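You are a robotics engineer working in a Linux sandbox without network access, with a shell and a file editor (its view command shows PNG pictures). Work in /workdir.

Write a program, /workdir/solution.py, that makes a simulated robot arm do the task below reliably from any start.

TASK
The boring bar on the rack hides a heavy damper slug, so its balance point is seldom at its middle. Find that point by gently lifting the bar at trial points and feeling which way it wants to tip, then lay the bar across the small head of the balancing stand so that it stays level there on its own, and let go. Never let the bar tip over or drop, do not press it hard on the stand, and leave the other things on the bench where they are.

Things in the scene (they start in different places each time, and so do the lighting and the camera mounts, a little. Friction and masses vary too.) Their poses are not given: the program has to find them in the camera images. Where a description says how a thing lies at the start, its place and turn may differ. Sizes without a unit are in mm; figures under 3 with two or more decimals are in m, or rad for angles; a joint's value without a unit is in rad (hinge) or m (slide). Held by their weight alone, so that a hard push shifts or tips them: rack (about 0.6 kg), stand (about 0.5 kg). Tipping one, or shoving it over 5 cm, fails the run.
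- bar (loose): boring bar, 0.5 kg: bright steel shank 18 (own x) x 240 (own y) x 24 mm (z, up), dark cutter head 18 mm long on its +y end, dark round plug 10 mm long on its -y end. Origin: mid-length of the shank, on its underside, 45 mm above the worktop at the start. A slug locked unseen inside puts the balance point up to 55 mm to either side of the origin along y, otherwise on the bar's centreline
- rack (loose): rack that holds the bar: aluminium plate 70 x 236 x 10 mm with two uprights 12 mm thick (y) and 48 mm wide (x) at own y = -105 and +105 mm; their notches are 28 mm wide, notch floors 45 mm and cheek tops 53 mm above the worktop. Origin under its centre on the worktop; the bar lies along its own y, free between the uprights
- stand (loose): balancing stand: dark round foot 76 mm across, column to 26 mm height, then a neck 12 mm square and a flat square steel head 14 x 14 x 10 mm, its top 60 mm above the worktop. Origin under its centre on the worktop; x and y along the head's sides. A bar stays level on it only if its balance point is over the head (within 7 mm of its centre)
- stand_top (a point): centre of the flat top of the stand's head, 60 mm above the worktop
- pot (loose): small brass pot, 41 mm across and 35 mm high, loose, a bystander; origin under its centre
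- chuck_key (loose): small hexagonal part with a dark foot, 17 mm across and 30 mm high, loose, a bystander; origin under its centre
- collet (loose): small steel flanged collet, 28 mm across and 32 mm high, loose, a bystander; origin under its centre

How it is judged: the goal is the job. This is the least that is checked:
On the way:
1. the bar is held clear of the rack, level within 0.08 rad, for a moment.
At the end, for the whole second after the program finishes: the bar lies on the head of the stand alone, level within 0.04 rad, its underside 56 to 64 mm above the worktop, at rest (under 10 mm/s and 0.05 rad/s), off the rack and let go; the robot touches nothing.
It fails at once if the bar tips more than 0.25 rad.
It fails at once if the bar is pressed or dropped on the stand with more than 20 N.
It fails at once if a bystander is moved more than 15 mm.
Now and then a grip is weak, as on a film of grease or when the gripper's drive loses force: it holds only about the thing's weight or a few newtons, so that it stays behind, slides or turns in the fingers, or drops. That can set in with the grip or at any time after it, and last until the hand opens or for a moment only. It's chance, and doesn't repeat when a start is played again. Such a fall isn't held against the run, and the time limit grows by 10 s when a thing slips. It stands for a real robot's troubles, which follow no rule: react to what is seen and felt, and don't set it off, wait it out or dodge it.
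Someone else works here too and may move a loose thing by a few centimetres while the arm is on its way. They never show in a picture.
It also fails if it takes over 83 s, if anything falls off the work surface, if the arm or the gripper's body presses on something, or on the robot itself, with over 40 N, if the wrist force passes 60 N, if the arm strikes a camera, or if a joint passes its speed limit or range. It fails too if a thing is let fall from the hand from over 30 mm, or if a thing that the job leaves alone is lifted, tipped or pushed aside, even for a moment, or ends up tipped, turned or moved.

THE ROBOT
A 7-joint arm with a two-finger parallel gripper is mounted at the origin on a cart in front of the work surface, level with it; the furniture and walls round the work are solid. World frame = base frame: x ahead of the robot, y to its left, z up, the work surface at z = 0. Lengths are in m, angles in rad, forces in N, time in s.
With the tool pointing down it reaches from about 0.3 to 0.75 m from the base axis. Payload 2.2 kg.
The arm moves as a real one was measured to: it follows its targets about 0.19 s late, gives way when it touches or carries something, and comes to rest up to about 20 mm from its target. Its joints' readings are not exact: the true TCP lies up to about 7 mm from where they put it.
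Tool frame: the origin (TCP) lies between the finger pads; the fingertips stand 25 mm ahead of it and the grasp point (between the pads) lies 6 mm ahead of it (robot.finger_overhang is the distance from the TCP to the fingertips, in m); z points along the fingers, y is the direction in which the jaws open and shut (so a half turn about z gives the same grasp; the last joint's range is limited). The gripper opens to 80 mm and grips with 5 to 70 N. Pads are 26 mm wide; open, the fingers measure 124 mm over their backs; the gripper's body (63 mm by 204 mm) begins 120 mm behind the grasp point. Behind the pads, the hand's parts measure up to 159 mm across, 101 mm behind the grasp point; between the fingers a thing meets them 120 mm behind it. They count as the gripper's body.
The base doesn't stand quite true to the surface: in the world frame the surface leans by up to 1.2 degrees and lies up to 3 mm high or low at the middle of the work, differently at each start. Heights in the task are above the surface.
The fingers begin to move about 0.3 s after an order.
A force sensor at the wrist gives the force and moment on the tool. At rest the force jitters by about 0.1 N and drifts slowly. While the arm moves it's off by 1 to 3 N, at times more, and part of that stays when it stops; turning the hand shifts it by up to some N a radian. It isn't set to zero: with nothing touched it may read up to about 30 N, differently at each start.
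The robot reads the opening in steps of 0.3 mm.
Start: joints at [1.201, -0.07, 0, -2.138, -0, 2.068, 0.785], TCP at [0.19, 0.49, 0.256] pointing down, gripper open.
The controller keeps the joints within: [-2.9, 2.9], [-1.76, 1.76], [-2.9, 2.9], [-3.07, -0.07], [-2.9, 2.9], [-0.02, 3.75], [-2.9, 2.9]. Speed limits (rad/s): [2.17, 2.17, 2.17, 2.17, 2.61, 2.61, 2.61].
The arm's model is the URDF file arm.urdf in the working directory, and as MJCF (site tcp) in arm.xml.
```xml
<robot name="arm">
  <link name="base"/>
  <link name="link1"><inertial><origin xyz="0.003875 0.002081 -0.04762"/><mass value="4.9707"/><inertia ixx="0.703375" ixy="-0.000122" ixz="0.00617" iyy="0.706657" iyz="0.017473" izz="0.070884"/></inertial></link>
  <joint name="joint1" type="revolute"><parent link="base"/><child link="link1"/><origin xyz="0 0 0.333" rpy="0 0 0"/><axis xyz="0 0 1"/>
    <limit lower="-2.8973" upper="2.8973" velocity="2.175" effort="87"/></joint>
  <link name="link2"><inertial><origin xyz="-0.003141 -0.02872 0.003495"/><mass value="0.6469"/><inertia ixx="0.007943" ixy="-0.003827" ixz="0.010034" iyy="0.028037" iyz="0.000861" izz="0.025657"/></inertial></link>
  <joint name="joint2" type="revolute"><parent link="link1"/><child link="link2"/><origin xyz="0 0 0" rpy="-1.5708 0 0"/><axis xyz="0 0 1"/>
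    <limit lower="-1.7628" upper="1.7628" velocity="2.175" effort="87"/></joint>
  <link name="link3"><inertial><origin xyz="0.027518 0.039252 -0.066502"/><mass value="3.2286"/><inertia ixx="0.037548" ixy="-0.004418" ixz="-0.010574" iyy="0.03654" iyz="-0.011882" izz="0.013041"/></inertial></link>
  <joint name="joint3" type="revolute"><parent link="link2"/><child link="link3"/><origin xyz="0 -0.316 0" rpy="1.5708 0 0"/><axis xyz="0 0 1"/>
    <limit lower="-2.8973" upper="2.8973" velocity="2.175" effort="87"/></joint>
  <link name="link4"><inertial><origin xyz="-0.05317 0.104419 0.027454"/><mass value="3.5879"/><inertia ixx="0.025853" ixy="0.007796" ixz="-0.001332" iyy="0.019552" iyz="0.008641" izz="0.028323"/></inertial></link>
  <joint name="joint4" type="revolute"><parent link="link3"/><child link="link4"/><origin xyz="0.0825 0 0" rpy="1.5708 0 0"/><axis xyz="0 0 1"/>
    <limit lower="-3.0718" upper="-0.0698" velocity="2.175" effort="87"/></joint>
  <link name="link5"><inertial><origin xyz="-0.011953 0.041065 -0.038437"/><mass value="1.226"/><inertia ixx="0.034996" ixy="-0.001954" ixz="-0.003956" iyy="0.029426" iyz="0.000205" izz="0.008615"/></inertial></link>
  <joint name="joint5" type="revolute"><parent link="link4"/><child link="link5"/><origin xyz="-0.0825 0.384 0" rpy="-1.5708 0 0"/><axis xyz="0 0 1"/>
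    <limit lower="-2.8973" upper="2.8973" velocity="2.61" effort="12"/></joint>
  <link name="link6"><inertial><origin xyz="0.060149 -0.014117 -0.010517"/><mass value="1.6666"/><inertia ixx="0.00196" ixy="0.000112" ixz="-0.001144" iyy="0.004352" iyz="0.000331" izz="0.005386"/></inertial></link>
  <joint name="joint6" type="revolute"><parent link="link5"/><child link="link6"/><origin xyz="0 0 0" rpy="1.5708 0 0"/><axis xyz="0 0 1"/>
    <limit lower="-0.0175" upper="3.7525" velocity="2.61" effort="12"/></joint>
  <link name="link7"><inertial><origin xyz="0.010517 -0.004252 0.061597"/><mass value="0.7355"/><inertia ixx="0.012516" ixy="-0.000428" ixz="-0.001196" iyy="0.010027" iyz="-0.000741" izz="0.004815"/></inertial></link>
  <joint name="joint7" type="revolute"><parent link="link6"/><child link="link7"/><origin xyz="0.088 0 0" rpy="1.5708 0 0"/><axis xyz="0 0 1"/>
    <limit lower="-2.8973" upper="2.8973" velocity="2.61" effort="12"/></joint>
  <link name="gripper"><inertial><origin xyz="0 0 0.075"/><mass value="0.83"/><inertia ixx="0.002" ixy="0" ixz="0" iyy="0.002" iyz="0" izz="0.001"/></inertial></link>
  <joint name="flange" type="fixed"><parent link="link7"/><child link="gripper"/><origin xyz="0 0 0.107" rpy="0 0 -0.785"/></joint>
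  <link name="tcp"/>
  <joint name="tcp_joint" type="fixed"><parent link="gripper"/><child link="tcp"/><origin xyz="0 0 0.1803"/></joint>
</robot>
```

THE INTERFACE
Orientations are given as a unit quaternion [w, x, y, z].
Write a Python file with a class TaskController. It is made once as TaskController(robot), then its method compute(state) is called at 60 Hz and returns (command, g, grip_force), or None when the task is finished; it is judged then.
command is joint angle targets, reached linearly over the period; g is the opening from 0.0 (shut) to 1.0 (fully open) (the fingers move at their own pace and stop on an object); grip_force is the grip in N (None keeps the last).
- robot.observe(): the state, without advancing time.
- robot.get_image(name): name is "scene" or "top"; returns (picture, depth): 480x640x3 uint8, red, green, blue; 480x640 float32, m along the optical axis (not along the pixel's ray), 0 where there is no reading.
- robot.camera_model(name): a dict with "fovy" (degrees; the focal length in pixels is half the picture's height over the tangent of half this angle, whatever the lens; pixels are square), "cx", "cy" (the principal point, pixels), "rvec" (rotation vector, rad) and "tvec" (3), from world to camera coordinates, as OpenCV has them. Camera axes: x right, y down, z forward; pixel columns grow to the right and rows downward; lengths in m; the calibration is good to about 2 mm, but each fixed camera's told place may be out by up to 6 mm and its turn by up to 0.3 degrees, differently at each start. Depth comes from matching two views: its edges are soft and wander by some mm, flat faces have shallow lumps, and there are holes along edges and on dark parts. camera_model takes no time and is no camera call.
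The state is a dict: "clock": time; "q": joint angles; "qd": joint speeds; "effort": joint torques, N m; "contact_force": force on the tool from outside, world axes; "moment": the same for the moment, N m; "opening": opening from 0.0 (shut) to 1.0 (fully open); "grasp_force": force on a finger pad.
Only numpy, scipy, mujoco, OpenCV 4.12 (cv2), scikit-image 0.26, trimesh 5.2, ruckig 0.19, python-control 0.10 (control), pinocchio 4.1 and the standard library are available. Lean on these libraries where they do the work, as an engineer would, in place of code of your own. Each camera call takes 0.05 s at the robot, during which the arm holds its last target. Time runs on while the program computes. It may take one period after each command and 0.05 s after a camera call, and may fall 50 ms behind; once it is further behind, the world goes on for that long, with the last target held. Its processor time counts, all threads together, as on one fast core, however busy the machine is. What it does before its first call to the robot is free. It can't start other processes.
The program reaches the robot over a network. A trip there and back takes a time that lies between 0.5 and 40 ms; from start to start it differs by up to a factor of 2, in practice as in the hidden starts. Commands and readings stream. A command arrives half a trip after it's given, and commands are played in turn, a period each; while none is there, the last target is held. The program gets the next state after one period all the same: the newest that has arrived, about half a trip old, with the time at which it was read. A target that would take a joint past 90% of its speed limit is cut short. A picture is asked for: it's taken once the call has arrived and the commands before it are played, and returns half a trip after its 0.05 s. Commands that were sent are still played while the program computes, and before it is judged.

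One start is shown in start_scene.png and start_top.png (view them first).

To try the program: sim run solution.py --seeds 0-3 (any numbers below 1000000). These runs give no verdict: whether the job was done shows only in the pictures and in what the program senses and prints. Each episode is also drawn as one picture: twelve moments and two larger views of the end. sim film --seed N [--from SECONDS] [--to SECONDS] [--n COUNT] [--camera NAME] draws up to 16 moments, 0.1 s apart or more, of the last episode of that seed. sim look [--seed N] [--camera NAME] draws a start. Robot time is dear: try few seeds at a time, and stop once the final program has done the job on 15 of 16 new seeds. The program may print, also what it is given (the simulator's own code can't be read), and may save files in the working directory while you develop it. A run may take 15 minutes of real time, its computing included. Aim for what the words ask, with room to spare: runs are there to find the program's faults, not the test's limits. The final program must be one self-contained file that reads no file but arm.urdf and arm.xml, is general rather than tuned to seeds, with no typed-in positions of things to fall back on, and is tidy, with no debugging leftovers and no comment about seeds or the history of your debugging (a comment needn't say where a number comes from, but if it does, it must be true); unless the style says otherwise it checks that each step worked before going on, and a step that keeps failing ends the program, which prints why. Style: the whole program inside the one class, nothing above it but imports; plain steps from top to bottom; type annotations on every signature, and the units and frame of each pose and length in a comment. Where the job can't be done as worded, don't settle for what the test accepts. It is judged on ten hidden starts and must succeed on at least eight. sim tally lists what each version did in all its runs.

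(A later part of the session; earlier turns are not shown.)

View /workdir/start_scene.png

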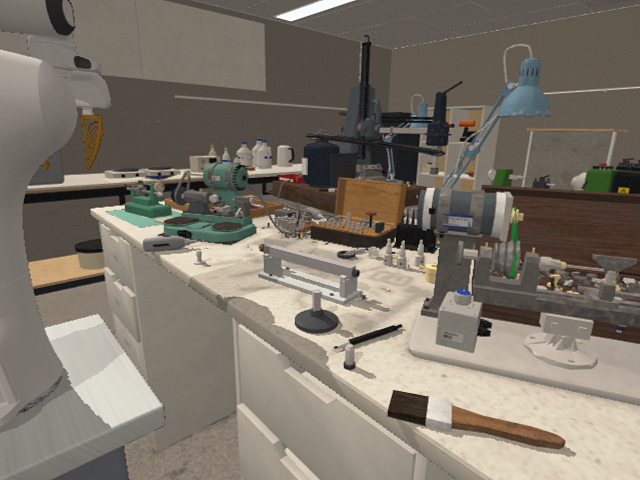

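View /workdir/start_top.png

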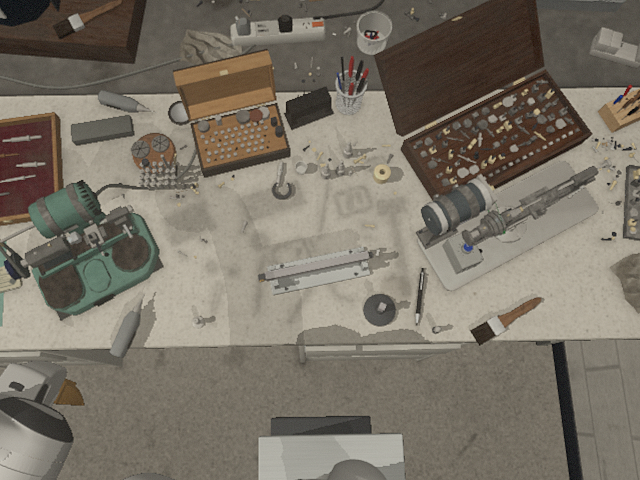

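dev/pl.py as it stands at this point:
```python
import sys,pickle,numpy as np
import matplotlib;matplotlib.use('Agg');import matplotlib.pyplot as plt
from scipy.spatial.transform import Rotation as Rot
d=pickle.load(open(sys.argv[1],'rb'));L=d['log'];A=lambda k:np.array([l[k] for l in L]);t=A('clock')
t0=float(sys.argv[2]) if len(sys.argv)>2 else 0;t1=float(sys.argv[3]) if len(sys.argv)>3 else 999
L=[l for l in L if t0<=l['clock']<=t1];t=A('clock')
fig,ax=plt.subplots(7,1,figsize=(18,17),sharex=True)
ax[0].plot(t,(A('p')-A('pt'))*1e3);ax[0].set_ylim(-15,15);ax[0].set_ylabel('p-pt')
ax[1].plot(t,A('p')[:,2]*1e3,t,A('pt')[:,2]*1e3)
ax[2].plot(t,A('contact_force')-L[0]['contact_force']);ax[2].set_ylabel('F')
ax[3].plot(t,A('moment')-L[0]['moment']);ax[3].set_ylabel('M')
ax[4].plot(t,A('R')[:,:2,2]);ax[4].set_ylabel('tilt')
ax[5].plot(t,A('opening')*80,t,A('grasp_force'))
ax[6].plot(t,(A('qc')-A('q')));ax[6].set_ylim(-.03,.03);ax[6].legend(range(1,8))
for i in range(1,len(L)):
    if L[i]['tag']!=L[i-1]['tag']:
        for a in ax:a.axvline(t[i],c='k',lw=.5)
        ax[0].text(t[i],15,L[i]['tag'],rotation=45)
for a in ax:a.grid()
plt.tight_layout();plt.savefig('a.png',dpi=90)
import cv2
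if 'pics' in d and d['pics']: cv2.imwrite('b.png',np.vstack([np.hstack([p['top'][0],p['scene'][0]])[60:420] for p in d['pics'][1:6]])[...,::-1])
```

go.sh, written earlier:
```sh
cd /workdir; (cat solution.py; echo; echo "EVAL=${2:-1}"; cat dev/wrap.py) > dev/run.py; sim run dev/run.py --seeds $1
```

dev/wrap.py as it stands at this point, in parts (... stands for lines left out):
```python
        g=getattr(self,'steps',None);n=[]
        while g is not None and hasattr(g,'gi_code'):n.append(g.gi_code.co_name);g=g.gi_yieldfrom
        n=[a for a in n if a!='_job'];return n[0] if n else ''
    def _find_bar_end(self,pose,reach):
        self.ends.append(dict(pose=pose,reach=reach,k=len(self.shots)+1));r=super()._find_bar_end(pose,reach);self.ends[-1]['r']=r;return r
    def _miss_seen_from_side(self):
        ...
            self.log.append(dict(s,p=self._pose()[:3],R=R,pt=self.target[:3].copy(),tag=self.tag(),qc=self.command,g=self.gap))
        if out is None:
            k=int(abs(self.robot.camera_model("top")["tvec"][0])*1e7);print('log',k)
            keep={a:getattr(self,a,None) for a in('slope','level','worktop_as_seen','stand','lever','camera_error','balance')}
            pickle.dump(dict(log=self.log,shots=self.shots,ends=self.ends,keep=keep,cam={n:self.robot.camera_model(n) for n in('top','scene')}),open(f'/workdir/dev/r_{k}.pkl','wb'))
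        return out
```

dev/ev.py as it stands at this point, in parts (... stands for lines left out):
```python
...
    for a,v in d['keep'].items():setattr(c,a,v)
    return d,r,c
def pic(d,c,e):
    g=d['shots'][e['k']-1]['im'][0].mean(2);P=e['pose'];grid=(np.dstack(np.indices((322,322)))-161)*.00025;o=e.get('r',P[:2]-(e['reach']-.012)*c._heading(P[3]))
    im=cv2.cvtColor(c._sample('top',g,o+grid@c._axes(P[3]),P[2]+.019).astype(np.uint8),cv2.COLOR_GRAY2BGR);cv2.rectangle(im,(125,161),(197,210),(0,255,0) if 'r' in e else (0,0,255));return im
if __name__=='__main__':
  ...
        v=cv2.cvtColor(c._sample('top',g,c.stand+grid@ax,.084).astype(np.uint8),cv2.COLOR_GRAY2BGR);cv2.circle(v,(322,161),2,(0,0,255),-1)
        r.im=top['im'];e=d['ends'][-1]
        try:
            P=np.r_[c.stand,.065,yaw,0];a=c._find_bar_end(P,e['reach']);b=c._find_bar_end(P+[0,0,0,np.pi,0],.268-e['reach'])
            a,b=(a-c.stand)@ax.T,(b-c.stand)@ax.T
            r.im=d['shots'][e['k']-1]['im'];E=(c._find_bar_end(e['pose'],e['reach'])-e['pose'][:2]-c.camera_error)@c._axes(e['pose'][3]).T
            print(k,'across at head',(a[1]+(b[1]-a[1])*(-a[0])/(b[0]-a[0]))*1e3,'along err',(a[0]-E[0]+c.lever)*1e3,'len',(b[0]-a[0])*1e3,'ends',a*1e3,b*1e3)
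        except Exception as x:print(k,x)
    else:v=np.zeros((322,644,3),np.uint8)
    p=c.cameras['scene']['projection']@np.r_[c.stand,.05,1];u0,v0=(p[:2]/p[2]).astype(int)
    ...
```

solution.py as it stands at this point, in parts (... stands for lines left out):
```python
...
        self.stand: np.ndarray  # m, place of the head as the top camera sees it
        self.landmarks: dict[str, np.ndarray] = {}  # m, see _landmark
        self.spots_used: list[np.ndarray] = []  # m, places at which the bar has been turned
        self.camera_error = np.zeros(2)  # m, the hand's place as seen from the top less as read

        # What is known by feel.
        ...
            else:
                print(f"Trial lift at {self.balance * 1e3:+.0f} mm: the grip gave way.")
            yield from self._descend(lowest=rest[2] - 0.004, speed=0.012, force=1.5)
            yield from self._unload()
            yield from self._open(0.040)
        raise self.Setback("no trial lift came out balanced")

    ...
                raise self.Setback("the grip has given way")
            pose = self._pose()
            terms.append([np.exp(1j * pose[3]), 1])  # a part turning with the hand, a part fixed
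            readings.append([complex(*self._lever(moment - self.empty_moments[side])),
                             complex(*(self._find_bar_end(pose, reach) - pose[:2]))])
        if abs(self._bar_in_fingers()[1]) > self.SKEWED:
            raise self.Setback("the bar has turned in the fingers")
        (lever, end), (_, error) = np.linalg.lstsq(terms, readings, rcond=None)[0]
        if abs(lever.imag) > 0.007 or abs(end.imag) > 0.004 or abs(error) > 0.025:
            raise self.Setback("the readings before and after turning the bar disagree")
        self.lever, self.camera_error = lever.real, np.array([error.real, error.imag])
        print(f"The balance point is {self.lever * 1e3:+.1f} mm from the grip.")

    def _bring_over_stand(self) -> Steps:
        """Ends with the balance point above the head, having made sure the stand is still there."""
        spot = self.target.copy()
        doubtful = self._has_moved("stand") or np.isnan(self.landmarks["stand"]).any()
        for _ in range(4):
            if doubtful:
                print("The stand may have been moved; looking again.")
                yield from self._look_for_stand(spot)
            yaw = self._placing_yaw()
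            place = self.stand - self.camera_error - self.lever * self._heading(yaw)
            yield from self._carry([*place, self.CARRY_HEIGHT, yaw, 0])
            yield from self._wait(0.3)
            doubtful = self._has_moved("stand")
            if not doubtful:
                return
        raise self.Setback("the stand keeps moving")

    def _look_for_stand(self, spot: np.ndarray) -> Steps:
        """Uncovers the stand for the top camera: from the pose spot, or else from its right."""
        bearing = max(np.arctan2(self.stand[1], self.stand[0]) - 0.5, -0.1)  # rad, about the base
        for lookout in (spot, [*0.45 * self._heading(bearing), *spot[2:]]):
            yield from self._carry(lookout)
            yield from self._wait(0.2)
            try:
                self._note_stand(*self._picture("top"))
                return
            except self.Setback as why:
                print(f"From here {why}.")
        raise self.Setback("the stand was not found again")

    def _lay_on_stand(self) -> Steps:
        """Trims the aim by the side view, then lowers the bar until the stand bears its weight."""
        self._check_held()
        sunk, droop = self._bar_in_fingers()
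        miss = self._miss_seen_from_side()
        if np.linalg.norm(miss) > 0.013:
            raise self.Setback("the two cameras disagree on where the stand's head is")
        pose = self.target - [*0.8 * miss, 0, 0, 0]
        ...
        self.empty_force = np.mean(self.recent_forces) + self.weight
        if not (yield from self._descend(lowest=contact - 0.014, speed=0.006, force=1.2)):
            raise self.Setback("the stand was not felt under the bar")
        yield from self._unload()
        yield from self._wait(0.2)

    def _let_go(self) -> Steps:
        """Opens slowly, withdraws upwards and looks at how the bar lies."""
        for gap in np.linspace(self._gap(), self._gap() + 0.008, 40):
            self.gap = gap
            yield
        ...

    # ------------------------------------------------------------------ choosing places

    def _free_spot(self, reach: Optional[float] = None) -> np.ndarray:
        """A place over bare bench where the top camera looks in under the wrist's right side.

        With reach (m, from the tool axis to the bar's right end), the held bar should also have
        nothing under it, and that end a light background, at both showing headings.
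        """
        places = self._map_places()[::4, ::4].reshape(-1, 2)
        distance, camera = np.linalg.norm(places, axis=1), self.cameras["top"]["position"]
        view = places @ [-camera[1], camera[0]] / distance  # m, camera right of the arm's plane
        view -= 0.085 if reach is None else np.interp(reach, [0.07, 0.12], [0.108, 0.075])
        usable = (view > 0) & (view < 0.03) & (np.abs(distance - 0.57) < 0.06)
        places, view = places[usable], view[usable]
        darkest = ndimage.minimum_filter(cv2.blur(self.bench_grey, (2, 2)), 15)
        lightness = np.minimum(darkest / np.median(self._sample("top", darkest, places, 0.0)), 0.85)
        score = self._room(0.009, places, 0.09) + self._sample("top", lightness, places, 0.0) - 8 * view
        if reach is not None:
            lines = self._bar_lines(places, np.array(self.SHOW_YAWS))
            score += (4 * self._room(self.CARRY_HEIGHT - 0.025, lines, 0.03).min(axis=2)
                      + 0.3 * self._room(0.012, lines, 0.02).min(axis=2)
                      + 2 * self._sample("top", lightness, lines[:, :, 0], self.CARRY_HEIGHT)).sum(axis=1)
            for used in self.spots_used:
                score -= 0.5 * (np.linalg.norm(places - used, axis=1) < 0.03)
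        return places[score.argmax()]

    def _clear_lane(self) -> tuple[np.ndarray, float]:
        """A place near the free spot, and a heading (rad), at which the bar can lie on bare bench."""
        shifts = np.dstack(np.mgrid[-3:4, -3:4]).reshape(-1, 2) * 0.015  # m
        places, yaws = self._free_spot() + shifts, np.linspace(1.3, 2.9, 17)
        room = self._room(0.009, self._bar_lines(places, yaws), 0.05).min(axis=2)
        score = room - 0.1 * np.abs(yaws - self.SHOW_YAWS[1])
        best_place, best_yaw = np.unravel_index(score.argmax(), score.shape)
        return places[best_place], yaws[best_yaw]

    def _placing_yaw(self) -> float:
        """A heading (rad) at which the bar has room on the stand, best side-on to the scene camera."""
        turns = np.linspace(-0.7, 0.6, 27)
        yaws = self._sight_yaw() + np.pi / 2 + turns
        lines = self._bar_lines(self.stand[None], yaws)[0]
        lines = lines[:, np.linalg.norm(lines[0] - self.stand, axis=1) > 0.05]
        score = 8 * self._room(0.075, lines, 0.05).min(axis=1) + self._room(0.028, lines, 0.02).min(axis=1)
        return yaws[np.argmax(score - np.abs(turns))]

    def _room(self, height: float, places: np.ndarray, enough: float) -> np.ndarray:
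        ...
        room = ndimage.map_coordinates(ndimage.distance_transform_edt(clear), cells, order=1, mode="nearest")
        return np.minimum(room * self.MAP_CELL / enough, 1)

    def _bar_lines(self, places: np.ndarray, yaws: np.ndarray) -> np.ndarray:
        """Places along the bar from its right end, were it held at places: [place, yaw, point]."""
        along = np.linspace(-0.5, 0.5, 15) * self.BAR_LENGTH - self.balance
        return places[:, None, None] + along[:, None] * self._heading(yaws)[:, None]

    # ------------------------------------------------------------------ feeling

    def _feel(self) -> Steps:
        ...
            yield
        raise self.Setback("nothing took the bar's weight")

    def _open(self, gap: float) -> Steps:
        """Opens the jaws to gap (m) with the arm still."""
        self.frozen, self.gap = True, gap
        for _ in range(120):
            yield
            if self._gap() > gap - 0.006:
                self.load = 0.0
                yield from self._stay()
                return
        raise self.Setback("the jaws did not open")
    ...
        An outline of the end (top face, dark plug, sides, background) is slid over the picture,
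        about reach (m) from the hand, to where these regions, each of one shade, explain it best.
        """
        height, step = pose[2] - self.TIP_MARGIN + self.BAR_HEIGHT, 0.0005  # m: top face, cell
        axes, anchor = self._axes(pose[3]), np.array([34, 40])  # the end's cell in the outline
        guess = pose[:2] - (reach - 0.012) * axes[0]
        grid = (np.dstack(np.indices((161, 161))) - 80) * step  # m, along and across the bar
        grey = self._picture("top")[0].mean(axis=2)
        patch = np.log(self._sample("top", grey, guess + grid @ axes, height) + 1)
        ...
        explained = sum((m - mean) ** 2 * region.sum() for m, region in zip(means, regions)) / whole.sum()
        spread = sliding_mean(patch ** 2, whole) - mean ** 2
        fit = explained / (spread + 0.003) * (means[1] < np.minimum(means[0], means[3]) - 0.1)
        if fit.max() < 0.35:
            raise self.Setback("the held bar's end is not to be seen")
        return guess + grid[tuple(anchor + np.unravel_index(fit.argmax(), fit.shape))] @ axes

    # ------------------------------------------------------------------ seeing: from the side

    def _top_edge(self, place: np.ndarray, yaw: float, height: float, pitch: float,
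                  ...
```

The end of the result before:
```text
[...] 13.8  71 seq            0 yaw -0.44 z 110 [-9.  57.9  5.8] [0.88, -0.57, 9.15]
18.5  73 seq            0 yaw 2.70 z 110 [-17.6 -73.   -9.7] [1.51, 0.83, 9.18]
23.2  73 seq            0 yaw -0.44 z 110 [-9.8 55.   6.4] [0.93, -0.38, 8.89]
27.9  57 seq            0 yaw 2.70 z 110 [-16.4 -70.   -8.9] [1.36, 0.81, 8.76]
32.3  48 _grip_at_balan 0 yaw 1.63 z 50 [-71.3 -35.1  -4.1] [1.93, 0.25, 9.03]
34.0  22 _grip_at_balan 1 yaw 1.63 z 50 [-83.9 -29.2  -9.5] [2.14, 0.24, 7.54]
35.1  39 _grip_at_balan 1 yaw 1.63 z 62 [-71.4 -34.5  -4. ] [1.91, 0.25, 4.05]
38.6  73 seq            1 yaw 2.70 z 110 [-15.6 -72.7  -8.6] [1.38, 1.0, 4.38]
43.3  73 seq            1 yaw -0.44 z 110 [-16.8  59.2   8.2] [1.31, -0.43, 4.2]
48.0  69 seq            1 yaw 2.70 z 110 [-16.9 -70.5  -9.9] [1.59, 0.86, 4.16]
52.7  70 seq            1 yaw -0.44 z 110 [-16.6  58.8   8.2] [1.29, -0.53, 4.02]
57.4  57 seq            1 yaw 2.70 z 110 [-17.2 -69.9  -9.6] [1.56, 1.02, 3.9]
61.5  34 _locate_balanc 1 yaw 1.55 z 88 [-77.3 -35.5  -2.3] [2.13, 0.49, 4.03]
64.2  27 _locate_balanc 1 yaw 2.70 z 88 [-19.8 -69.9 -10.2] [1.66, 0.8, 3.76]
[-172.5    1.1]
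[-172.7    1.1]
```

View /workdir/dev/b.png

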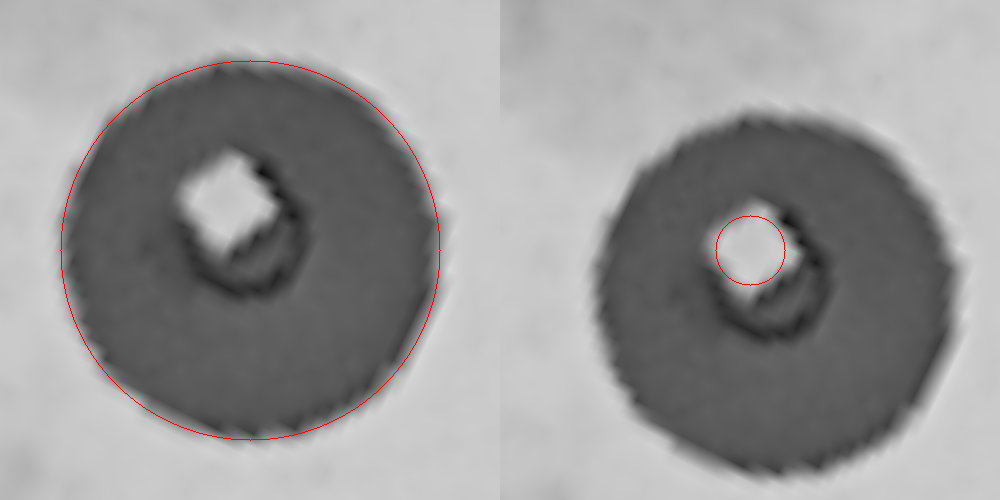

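```bash
cd /workdir; python - <<'E'
exec(open('dev/ed.py').read())
rep('''            readings.append([complex(*self._lever(moment - self.empty_moments[side])),
                             complex(*(self._find_bar_end(pose, reach) - pose[:2]))])''','''            end = self._find_bar_end(pose, pose[:2] - (reach - 0.012) * self._heading(pose[3]), 0.030)
            readings.append([complex(*self._lever(moment - self.empty_moments[side])),
                             complex(*(end - pose[:2]))])''')
rep("            end = self._find_bar_end(pose, pose[:2]","            seen = self._find_bar_end(pose, pose[:2]")
rep("complex(*(end - pose[:2]))","complex(*(seen - pose[:2]))")
rep('''        self.lever, self.camera_error = lever.real, np.array([error.real, error.imag])
''','''        self.lever = lever.real
        self.shank_end = np.array([end.real, end.imag])
        self.camera_error = np.array([error.real, error.imag])
''')
rep("        self.camera_error = np.zeros(2)","        self.shank_end = np.zeros(2)  # m, its right end from the tool axis: along and across\n        self.camera_error = np.zeros(2)")
between("    def _bring_over_stand","    def _look_for_stand",'''    def _bring_over_stand(self) -> Steps:
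        """Ends with the balance point above the head, having made sure the stand is still there."""
        spot = self.target.copy()
        if self._has_moved("stand") or np.isnan(self.landmarks["stand"]).any():
            yield from self._look_for_stand(spot)
        yield from self._update_camera_error(spot[:2])
        for _ in range(3):
            yaw = self._placing_yaw()
            place = self.stand - self.camera_error - self.lever * self._heading(yaw)
            yield from self._carry([*place, self.CARRY_HEIGHT, yaw, 0])
            yield from self._wait(0.3)
            if not self._has_moved("stand"):
                return
            yield from self._look_for_stand(spot)
        raise self.Setback("the stand keeps moving")

    def _update_camera_error(self, spot: np.ndarray) -> Steps:
        """The camera's error was found at the place spot and drifts by some mm across the bench,
        so the bar's end is pictured once more, as near to the stand as it can be seen."""
        view = self._view_near_stand(spot)
        if view is None:
            return
        pose, share = view
        yield from self._carry(pose)
        yield from self._settle()
        self.frozen = True
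        yield from self._wait(0.15)
        pose = self._pose()
        expected = pose[:2] + self.camera_error + self.shank_end @ self._axes(pose[3])
        try:
            drift = self._find_bar_end(pose, expected, 0.009) - expected
            self.camera_error = self.camera_error + drift / max(share, 0.5)
        except self.Setback as why:
            print(f"Near the stand {why}; going by the earlier pictures.")

''')
rep('''        bearing = max(np.arctan2(self.stand[1]''','''        print("The stand may have been moved; looking again.")
        bearing = max(np.arctan2(self.stand[1]''')
between("    def _free_spot","    def _clear_lane",'''    def _free_spot(self, reach: Optional[float] = None) -> np.ndarray:
        """A place over bare bench where the top camera looks in under the wrist's right side.

        With reach (m, from the tool axis to the bar's right end), the held bar should also have
        nothing under it, and that end a light background, at both showing headings.
        """
        places = self._map_places()[::4, ::4].reshape(-1, 2)
        view = self._camera_offset(places)
        view -= 0.085 if reach is None else np.interp(reach, [0.07, 0.12], [0.108, 0.075])
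        usable = (view > 0) & (view < 0.03) & (np.abs(np.linalg.norm(places, axis=1) - 0.57) < 0.06)
        places = places[usable]
        score = self._room(0.009, places, 0.09) + self._lightness(places, 0.0) - 8 * view[usable]
        if reach is not None:
            lines = self._bar_lines(places[:, None], np.array(self.SHOW_YAWS))
            score += (4 * self._room(self.CARRY_HEIGHT - 0.025, lines, 0.03).min(axis=2)
                      + 0.3 * self._room(0.012, lines, 0.02).min(axis=2)
                      + 2 * self._lightness(lines[:, :, 0], self.CARRY_HEIGHT)).sum(axis=1)
            for used in self.spots_used:
                score -= 0.5 * (np.linalg.norm(places - used, axis=1) < 0.03)
        return places[score.argmax()]

    def _view_near_stand(self, spot: np.ndarray) -> Optional[tuple[np.ndarray, float]]:
        """A pose on the way from the place spot to the stand that shows the top camera the bar's
        right end, and the share of the way it lies at; None if there is none worth the stop."""
        shares, turns = (a.ravel() for a in np.meshgrid(np.linspace(0.3, 1, 15), np.linspace(0, 0.6, 5)))
        places = spot + shares[:, None] * (self.stand - spot)
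        yaws = np.arctan2(places[:, 1], places[:, 0]) + np.pi / 2 + turns
        hidden = 0.075 - 0.33 * self._camera_offset(places)  # m, to the right of the arm's plane
        onward = np.linspace(0, 1, 6)[:, None]  # from there to the placing pose
        lines = self._bar_lines(places + onward[..., None] * (self.stand - places),
                                yaws + onward * (self._placing_yaw() - yaws))
        usable = -self.shank_end[0] * np.cos(turns) > hidden + 0.015
        usable &= self._room(0.075, lines, 0.04).min(axis=(0, 2)) == 1
        usable &= np.linalg.norm(places - spot, axis=1) > 0.10
        if not usable.any():
            return None
        score = shares + 1.5 * self._lightness(lines[0, :, 0], self.CARRY_HEIGHT) + 0.05 * turns
        best = np.argmax(np.where(usable, score, -np.inf))
        return np.array([*places[best], self.CARRY_HEIGHT, yaws[best], 0]), shares[best]

''')
rep("self._bar_lines(places, yaws), 0.05)","self._bar_lines(places[:, None], yaws), 0.05)")
rep("self._bar_lines(self.stand[None], yaws)[0]","self._bar_lines(self.stand, yaws)")
between("    def _bar_lines","    # ------------------------------------------------------------------ feeling",'''    def _lightness(self, places: np.ndarray, height: float) -> np.ndarray:
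        """How light the background is, at its darkest, round places at a height (m) as the top
        camera sees them: 0 for black, up to 0.85 for bare bench."""
        darkest = ndimage.minimum_filter(cv2.blur(self.bench_grey, (2, 2)), 15)
        bare = self._map_places()[np.abs(self.bench_heights) < 0.003]
        light = np.median(self._sample("top", darkest, bare, 0.0))
        return np.minimum(self._sample("top", darkest, places, height) / light, 0.85)

    def _camera_offset(self, places: np.ndarray) -> np.ndarray:
        """How far (m) the top camera is to the right of the arm's plane with the hand at places."""
        camera = self.cameras["top"]["position"]
        return places @ [-camera[1], camera[0]] / np.linalg.norm(places, axis=-1)

    def _bar_lines(self, places: np.ndarray, yaws: np.ndarray) -> np.ndarray:
        """Fifteen places along the bar from its right end, were it held at places and yaws (rad)."""
        along = np.linspace(-0.5, 0.5, 15) * self.BAR_LENGTH - self.balance
        return places[..., None, :] + along[:, None] * self._heading(yaws)[..., None, :]

''')
between('    def _find_bar_end','        height, step = pose','''    def _find_bar_end(self, pose: np.ndarray, guess: np.ndarray, radius: float) -> np.ndarray:
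        """The place, as the top camera sees it, of the right end of the shank held at pose.

        An outline of the end (top face, dark plug, sides, background) is slid over the picture,
        within radius (m) of guess, to where these regions, each of one shade, explain it best.
        """
''')
rep("        guess = pose[:2] - (reach - 0.012) * axes[0]\n","")
between("        if fit.max() < 0.35","    # ------------------------------------------------------------------ seeing: from the side",'''        shifts = grid[anchor[0]:, anchor[1]:][:fit.shape[0], :fit.shape[1]]
        fit *= np.linalg.norm(shifts, axis=2) < radius
        shift = shifts.reshape(-1, 2)[fit.argmax()]
        if fit.max() < 0.4 or np.linalg.norm(shift) > radius - 2 * step:
            raise self.Setback("the held bar's end is not seen clearly")
        return guess + shift @ axes

''')
rep('''        for gap in np.linspace(self._gap(), self._gap() + 0.008, 40):''','''        self._relax()
        yield from self._wait(0.4)
        for gap in np.linspace(self._gap(), self._gap() + 0.008, 40):''')
rep('''        yield from self._unload()
        yield from self._wait(0.2)
''','''        yield from self._unload()
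''')
rep('''        self.frozen, self.gap = True, gap
        for _ in range(120):
            yield
            if self._gap() > gap - 0.006:
                self.load = 0.0
''','''        self._relax()
        self.gap = gap
        for _ in range(120):
            yield
            if self._gap() > gap - 0.006:
''')
rep('''    def _open(self''','''    def _relax(self) -> None:
        """Freezes the arm with no load and no strain against its joints' friction, so that it
        does not spring aside when the jaws open."""
        self.frozen, self.load = True, 0.0
        self.command = self.state["q"] + np.linalg.solve(self._impedance()[1], self.bias_torque)

    def _open(self''')
save()
s=open('dev/wrap.py').read()
i=s.index("    def _find_bar_end");j=s.index("    def _miss")
s=s[:i]+'''    def _find_bar_end(self,pose,guess,radius):
        self.ends.append(dict(pose=pose,guess=guess,k=len(self.shots)+1));r=super()._find_bar_end(pose,guess,radius);self.ends[-1]['r']=r
        if radius<.02:print('  drift',np.round((r-guess)*1e3,1))
        return r
    def _view_near_stand(self,spot):
        r=super()._view_near_stand(spot);print('  view',r and np.round(np.hstack(r),2),'stand',np.round(self.stand,2),'end',np.round(self.shank_end*1e3,1));return r
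'''+s[j:]
s=s.replace("'balance')","'balance','shank_end')");open('dev/wrap.py','w').write(s)
s=open('dev/ev.py').read()
s=s.replace("P[:2]-(e['reach']-.012)*c._heading(P[3])","e['guess']")
i=s.index("            P=np.r_[c.stand");j=s.index("        except Exception as x")
s=s[:i]+'''            P=np.r_[c.stand,.065,yaw,0];E=c.shank_end-[c.lever,0];a=(c._find_bar_end(P,c.stand+E@ax,.009)-c.stand)@ax.T-E
            b=(c._find_bar_end(P+[0,0,0,np.pi,0],c.stand+(E+[.24,0])@ax,.009)-c.stand)@ax.T-E-[.24,0]
            print(k,'error at plug end',a*1e3,'cutter end',b*1e3)
'''+s[j:];open('dev/ev.py','w').write(s)
E
for k in 103 100 4; do bash dev/go.sh $k; done | grep -v -E "drawn|1 run" | tee dev/out.txt; cd dev; python ev.py $(awk '/^ *log/{print $2}' out.txt); python pl.py r_483242.pkl 43 60
```

View /workdir/dev/b.png

View /workdir/dev/a.png

```text
seed 103: ran (59.28 s, 0.27 s of it while the program computed)
  peaks (forces smoothed over 0.04 s; joint_speed as a share of its limit): {'wrist_N': 5.39, 'joint_speed': 0.82}; upsets: ['stand was moved 18 mm at 16.8 s']
  printed:
      bar [0.562 0.045 0.045 1.626 0.   ]
    Trial lift at +0 mm: 5.1 N, acting +42.1 mm from there.
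    Trial lift at +42 mm: 4.7 N, acting +1.8 mm from there.
      in fingers [0.006 0.024]
    The balance point is -3.8 mm from the grip.
    The stand may have been moved; looking again.
      view [ 0.42 -0.11  0.09  1.78  0.    1.  ] stand [ 0.42 -0.11] end [-172.5    0.8]
      drift [1.5 4.9]
      in fingers [ 0.001 -0.01 ]
      miss 0.2 lever -3.8 cam [-3.8 14.4] turns 2 yaw off -0.4
    finished at 54.6833
    Done: the bar lies level on the stand.
    log 483242
seed 100: ran (60.32 s, 0.25 s of it while the program computed)
  peaks (forces smoothed over 0.04 s; joint_speed as a share of its limit): {'wrist_N': 5.58, 'joint_speed': 0.78}
  printed:
      bar [ 0.514 -0.063  0.045  1.021  0.   ]
    Trial lift at +0 mm: 5.0 N, acting +16.8 mm from there.
    Trial lift at +17 mm: the grip gave way.
    Trial lift at +17 mm: 4.8 N, acting +0.7 mm from there.
      in fingers [0.006 0.022]
    The balance point is -1.3 mm from the grip.
      view [ 0.69 -0.06  0.09  1.48  0.    1.  ] stand [ 0.69 -0.06] end [-129.3    0.2]
      drift [0. 6.]
      in fingers [ 0.004 -0.004]
    The side view is unclear; going by the top camera alone.
      miss 0.0 lever -1.3 cam [-8.  -3.8] turns 1 yaw off -0.3
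    finished at 55.45
    Done: the bar lies level on the stand.
    log 690928
seed 4: ran (59.22 s, 0.27 s of it while the program computed)
  peaks (forces smoothed over 0.04 s; joint_speed as a share of its limit): {'wrist_N': 5.75, 'joint_speed': 0.78}
  printed:
      bar [0.419 0.044 0.045 1.548 0.   ]
    Trial lift at +0 mm: 5.2 N, acting +25.1 mm from there.
    Trial lift at +25 mm: 5.2 N, acting +1.1 mm from there.
      in fingers [ 0.004 -0.   ]
    The balance point is -2.5 mm from the grip.
      view [ 0.63 -0.03  0.09  2.12  0.    1.  ] stand [ 0.63 -0.03] end [-149.6    0.5]
      drift [-2.9  4.7]
      in fingers [ 0.005 -0.012]
      miss -1.8 lever -2.5 cam [-12.9   3.4] turns 2 yaw off 0.0
    finished at 54.4833
    Done: the bar lies level on the stand.
    log 810153
483242 error at plug end [ 0.  -0.5] cutter end [-3. -2.]
690928 error at plug end [-0.5 -0.5] cutter end [-3. -2.]
810153 error at plug end [ 0.  -0.5] cutter end [-3. -3.]
```

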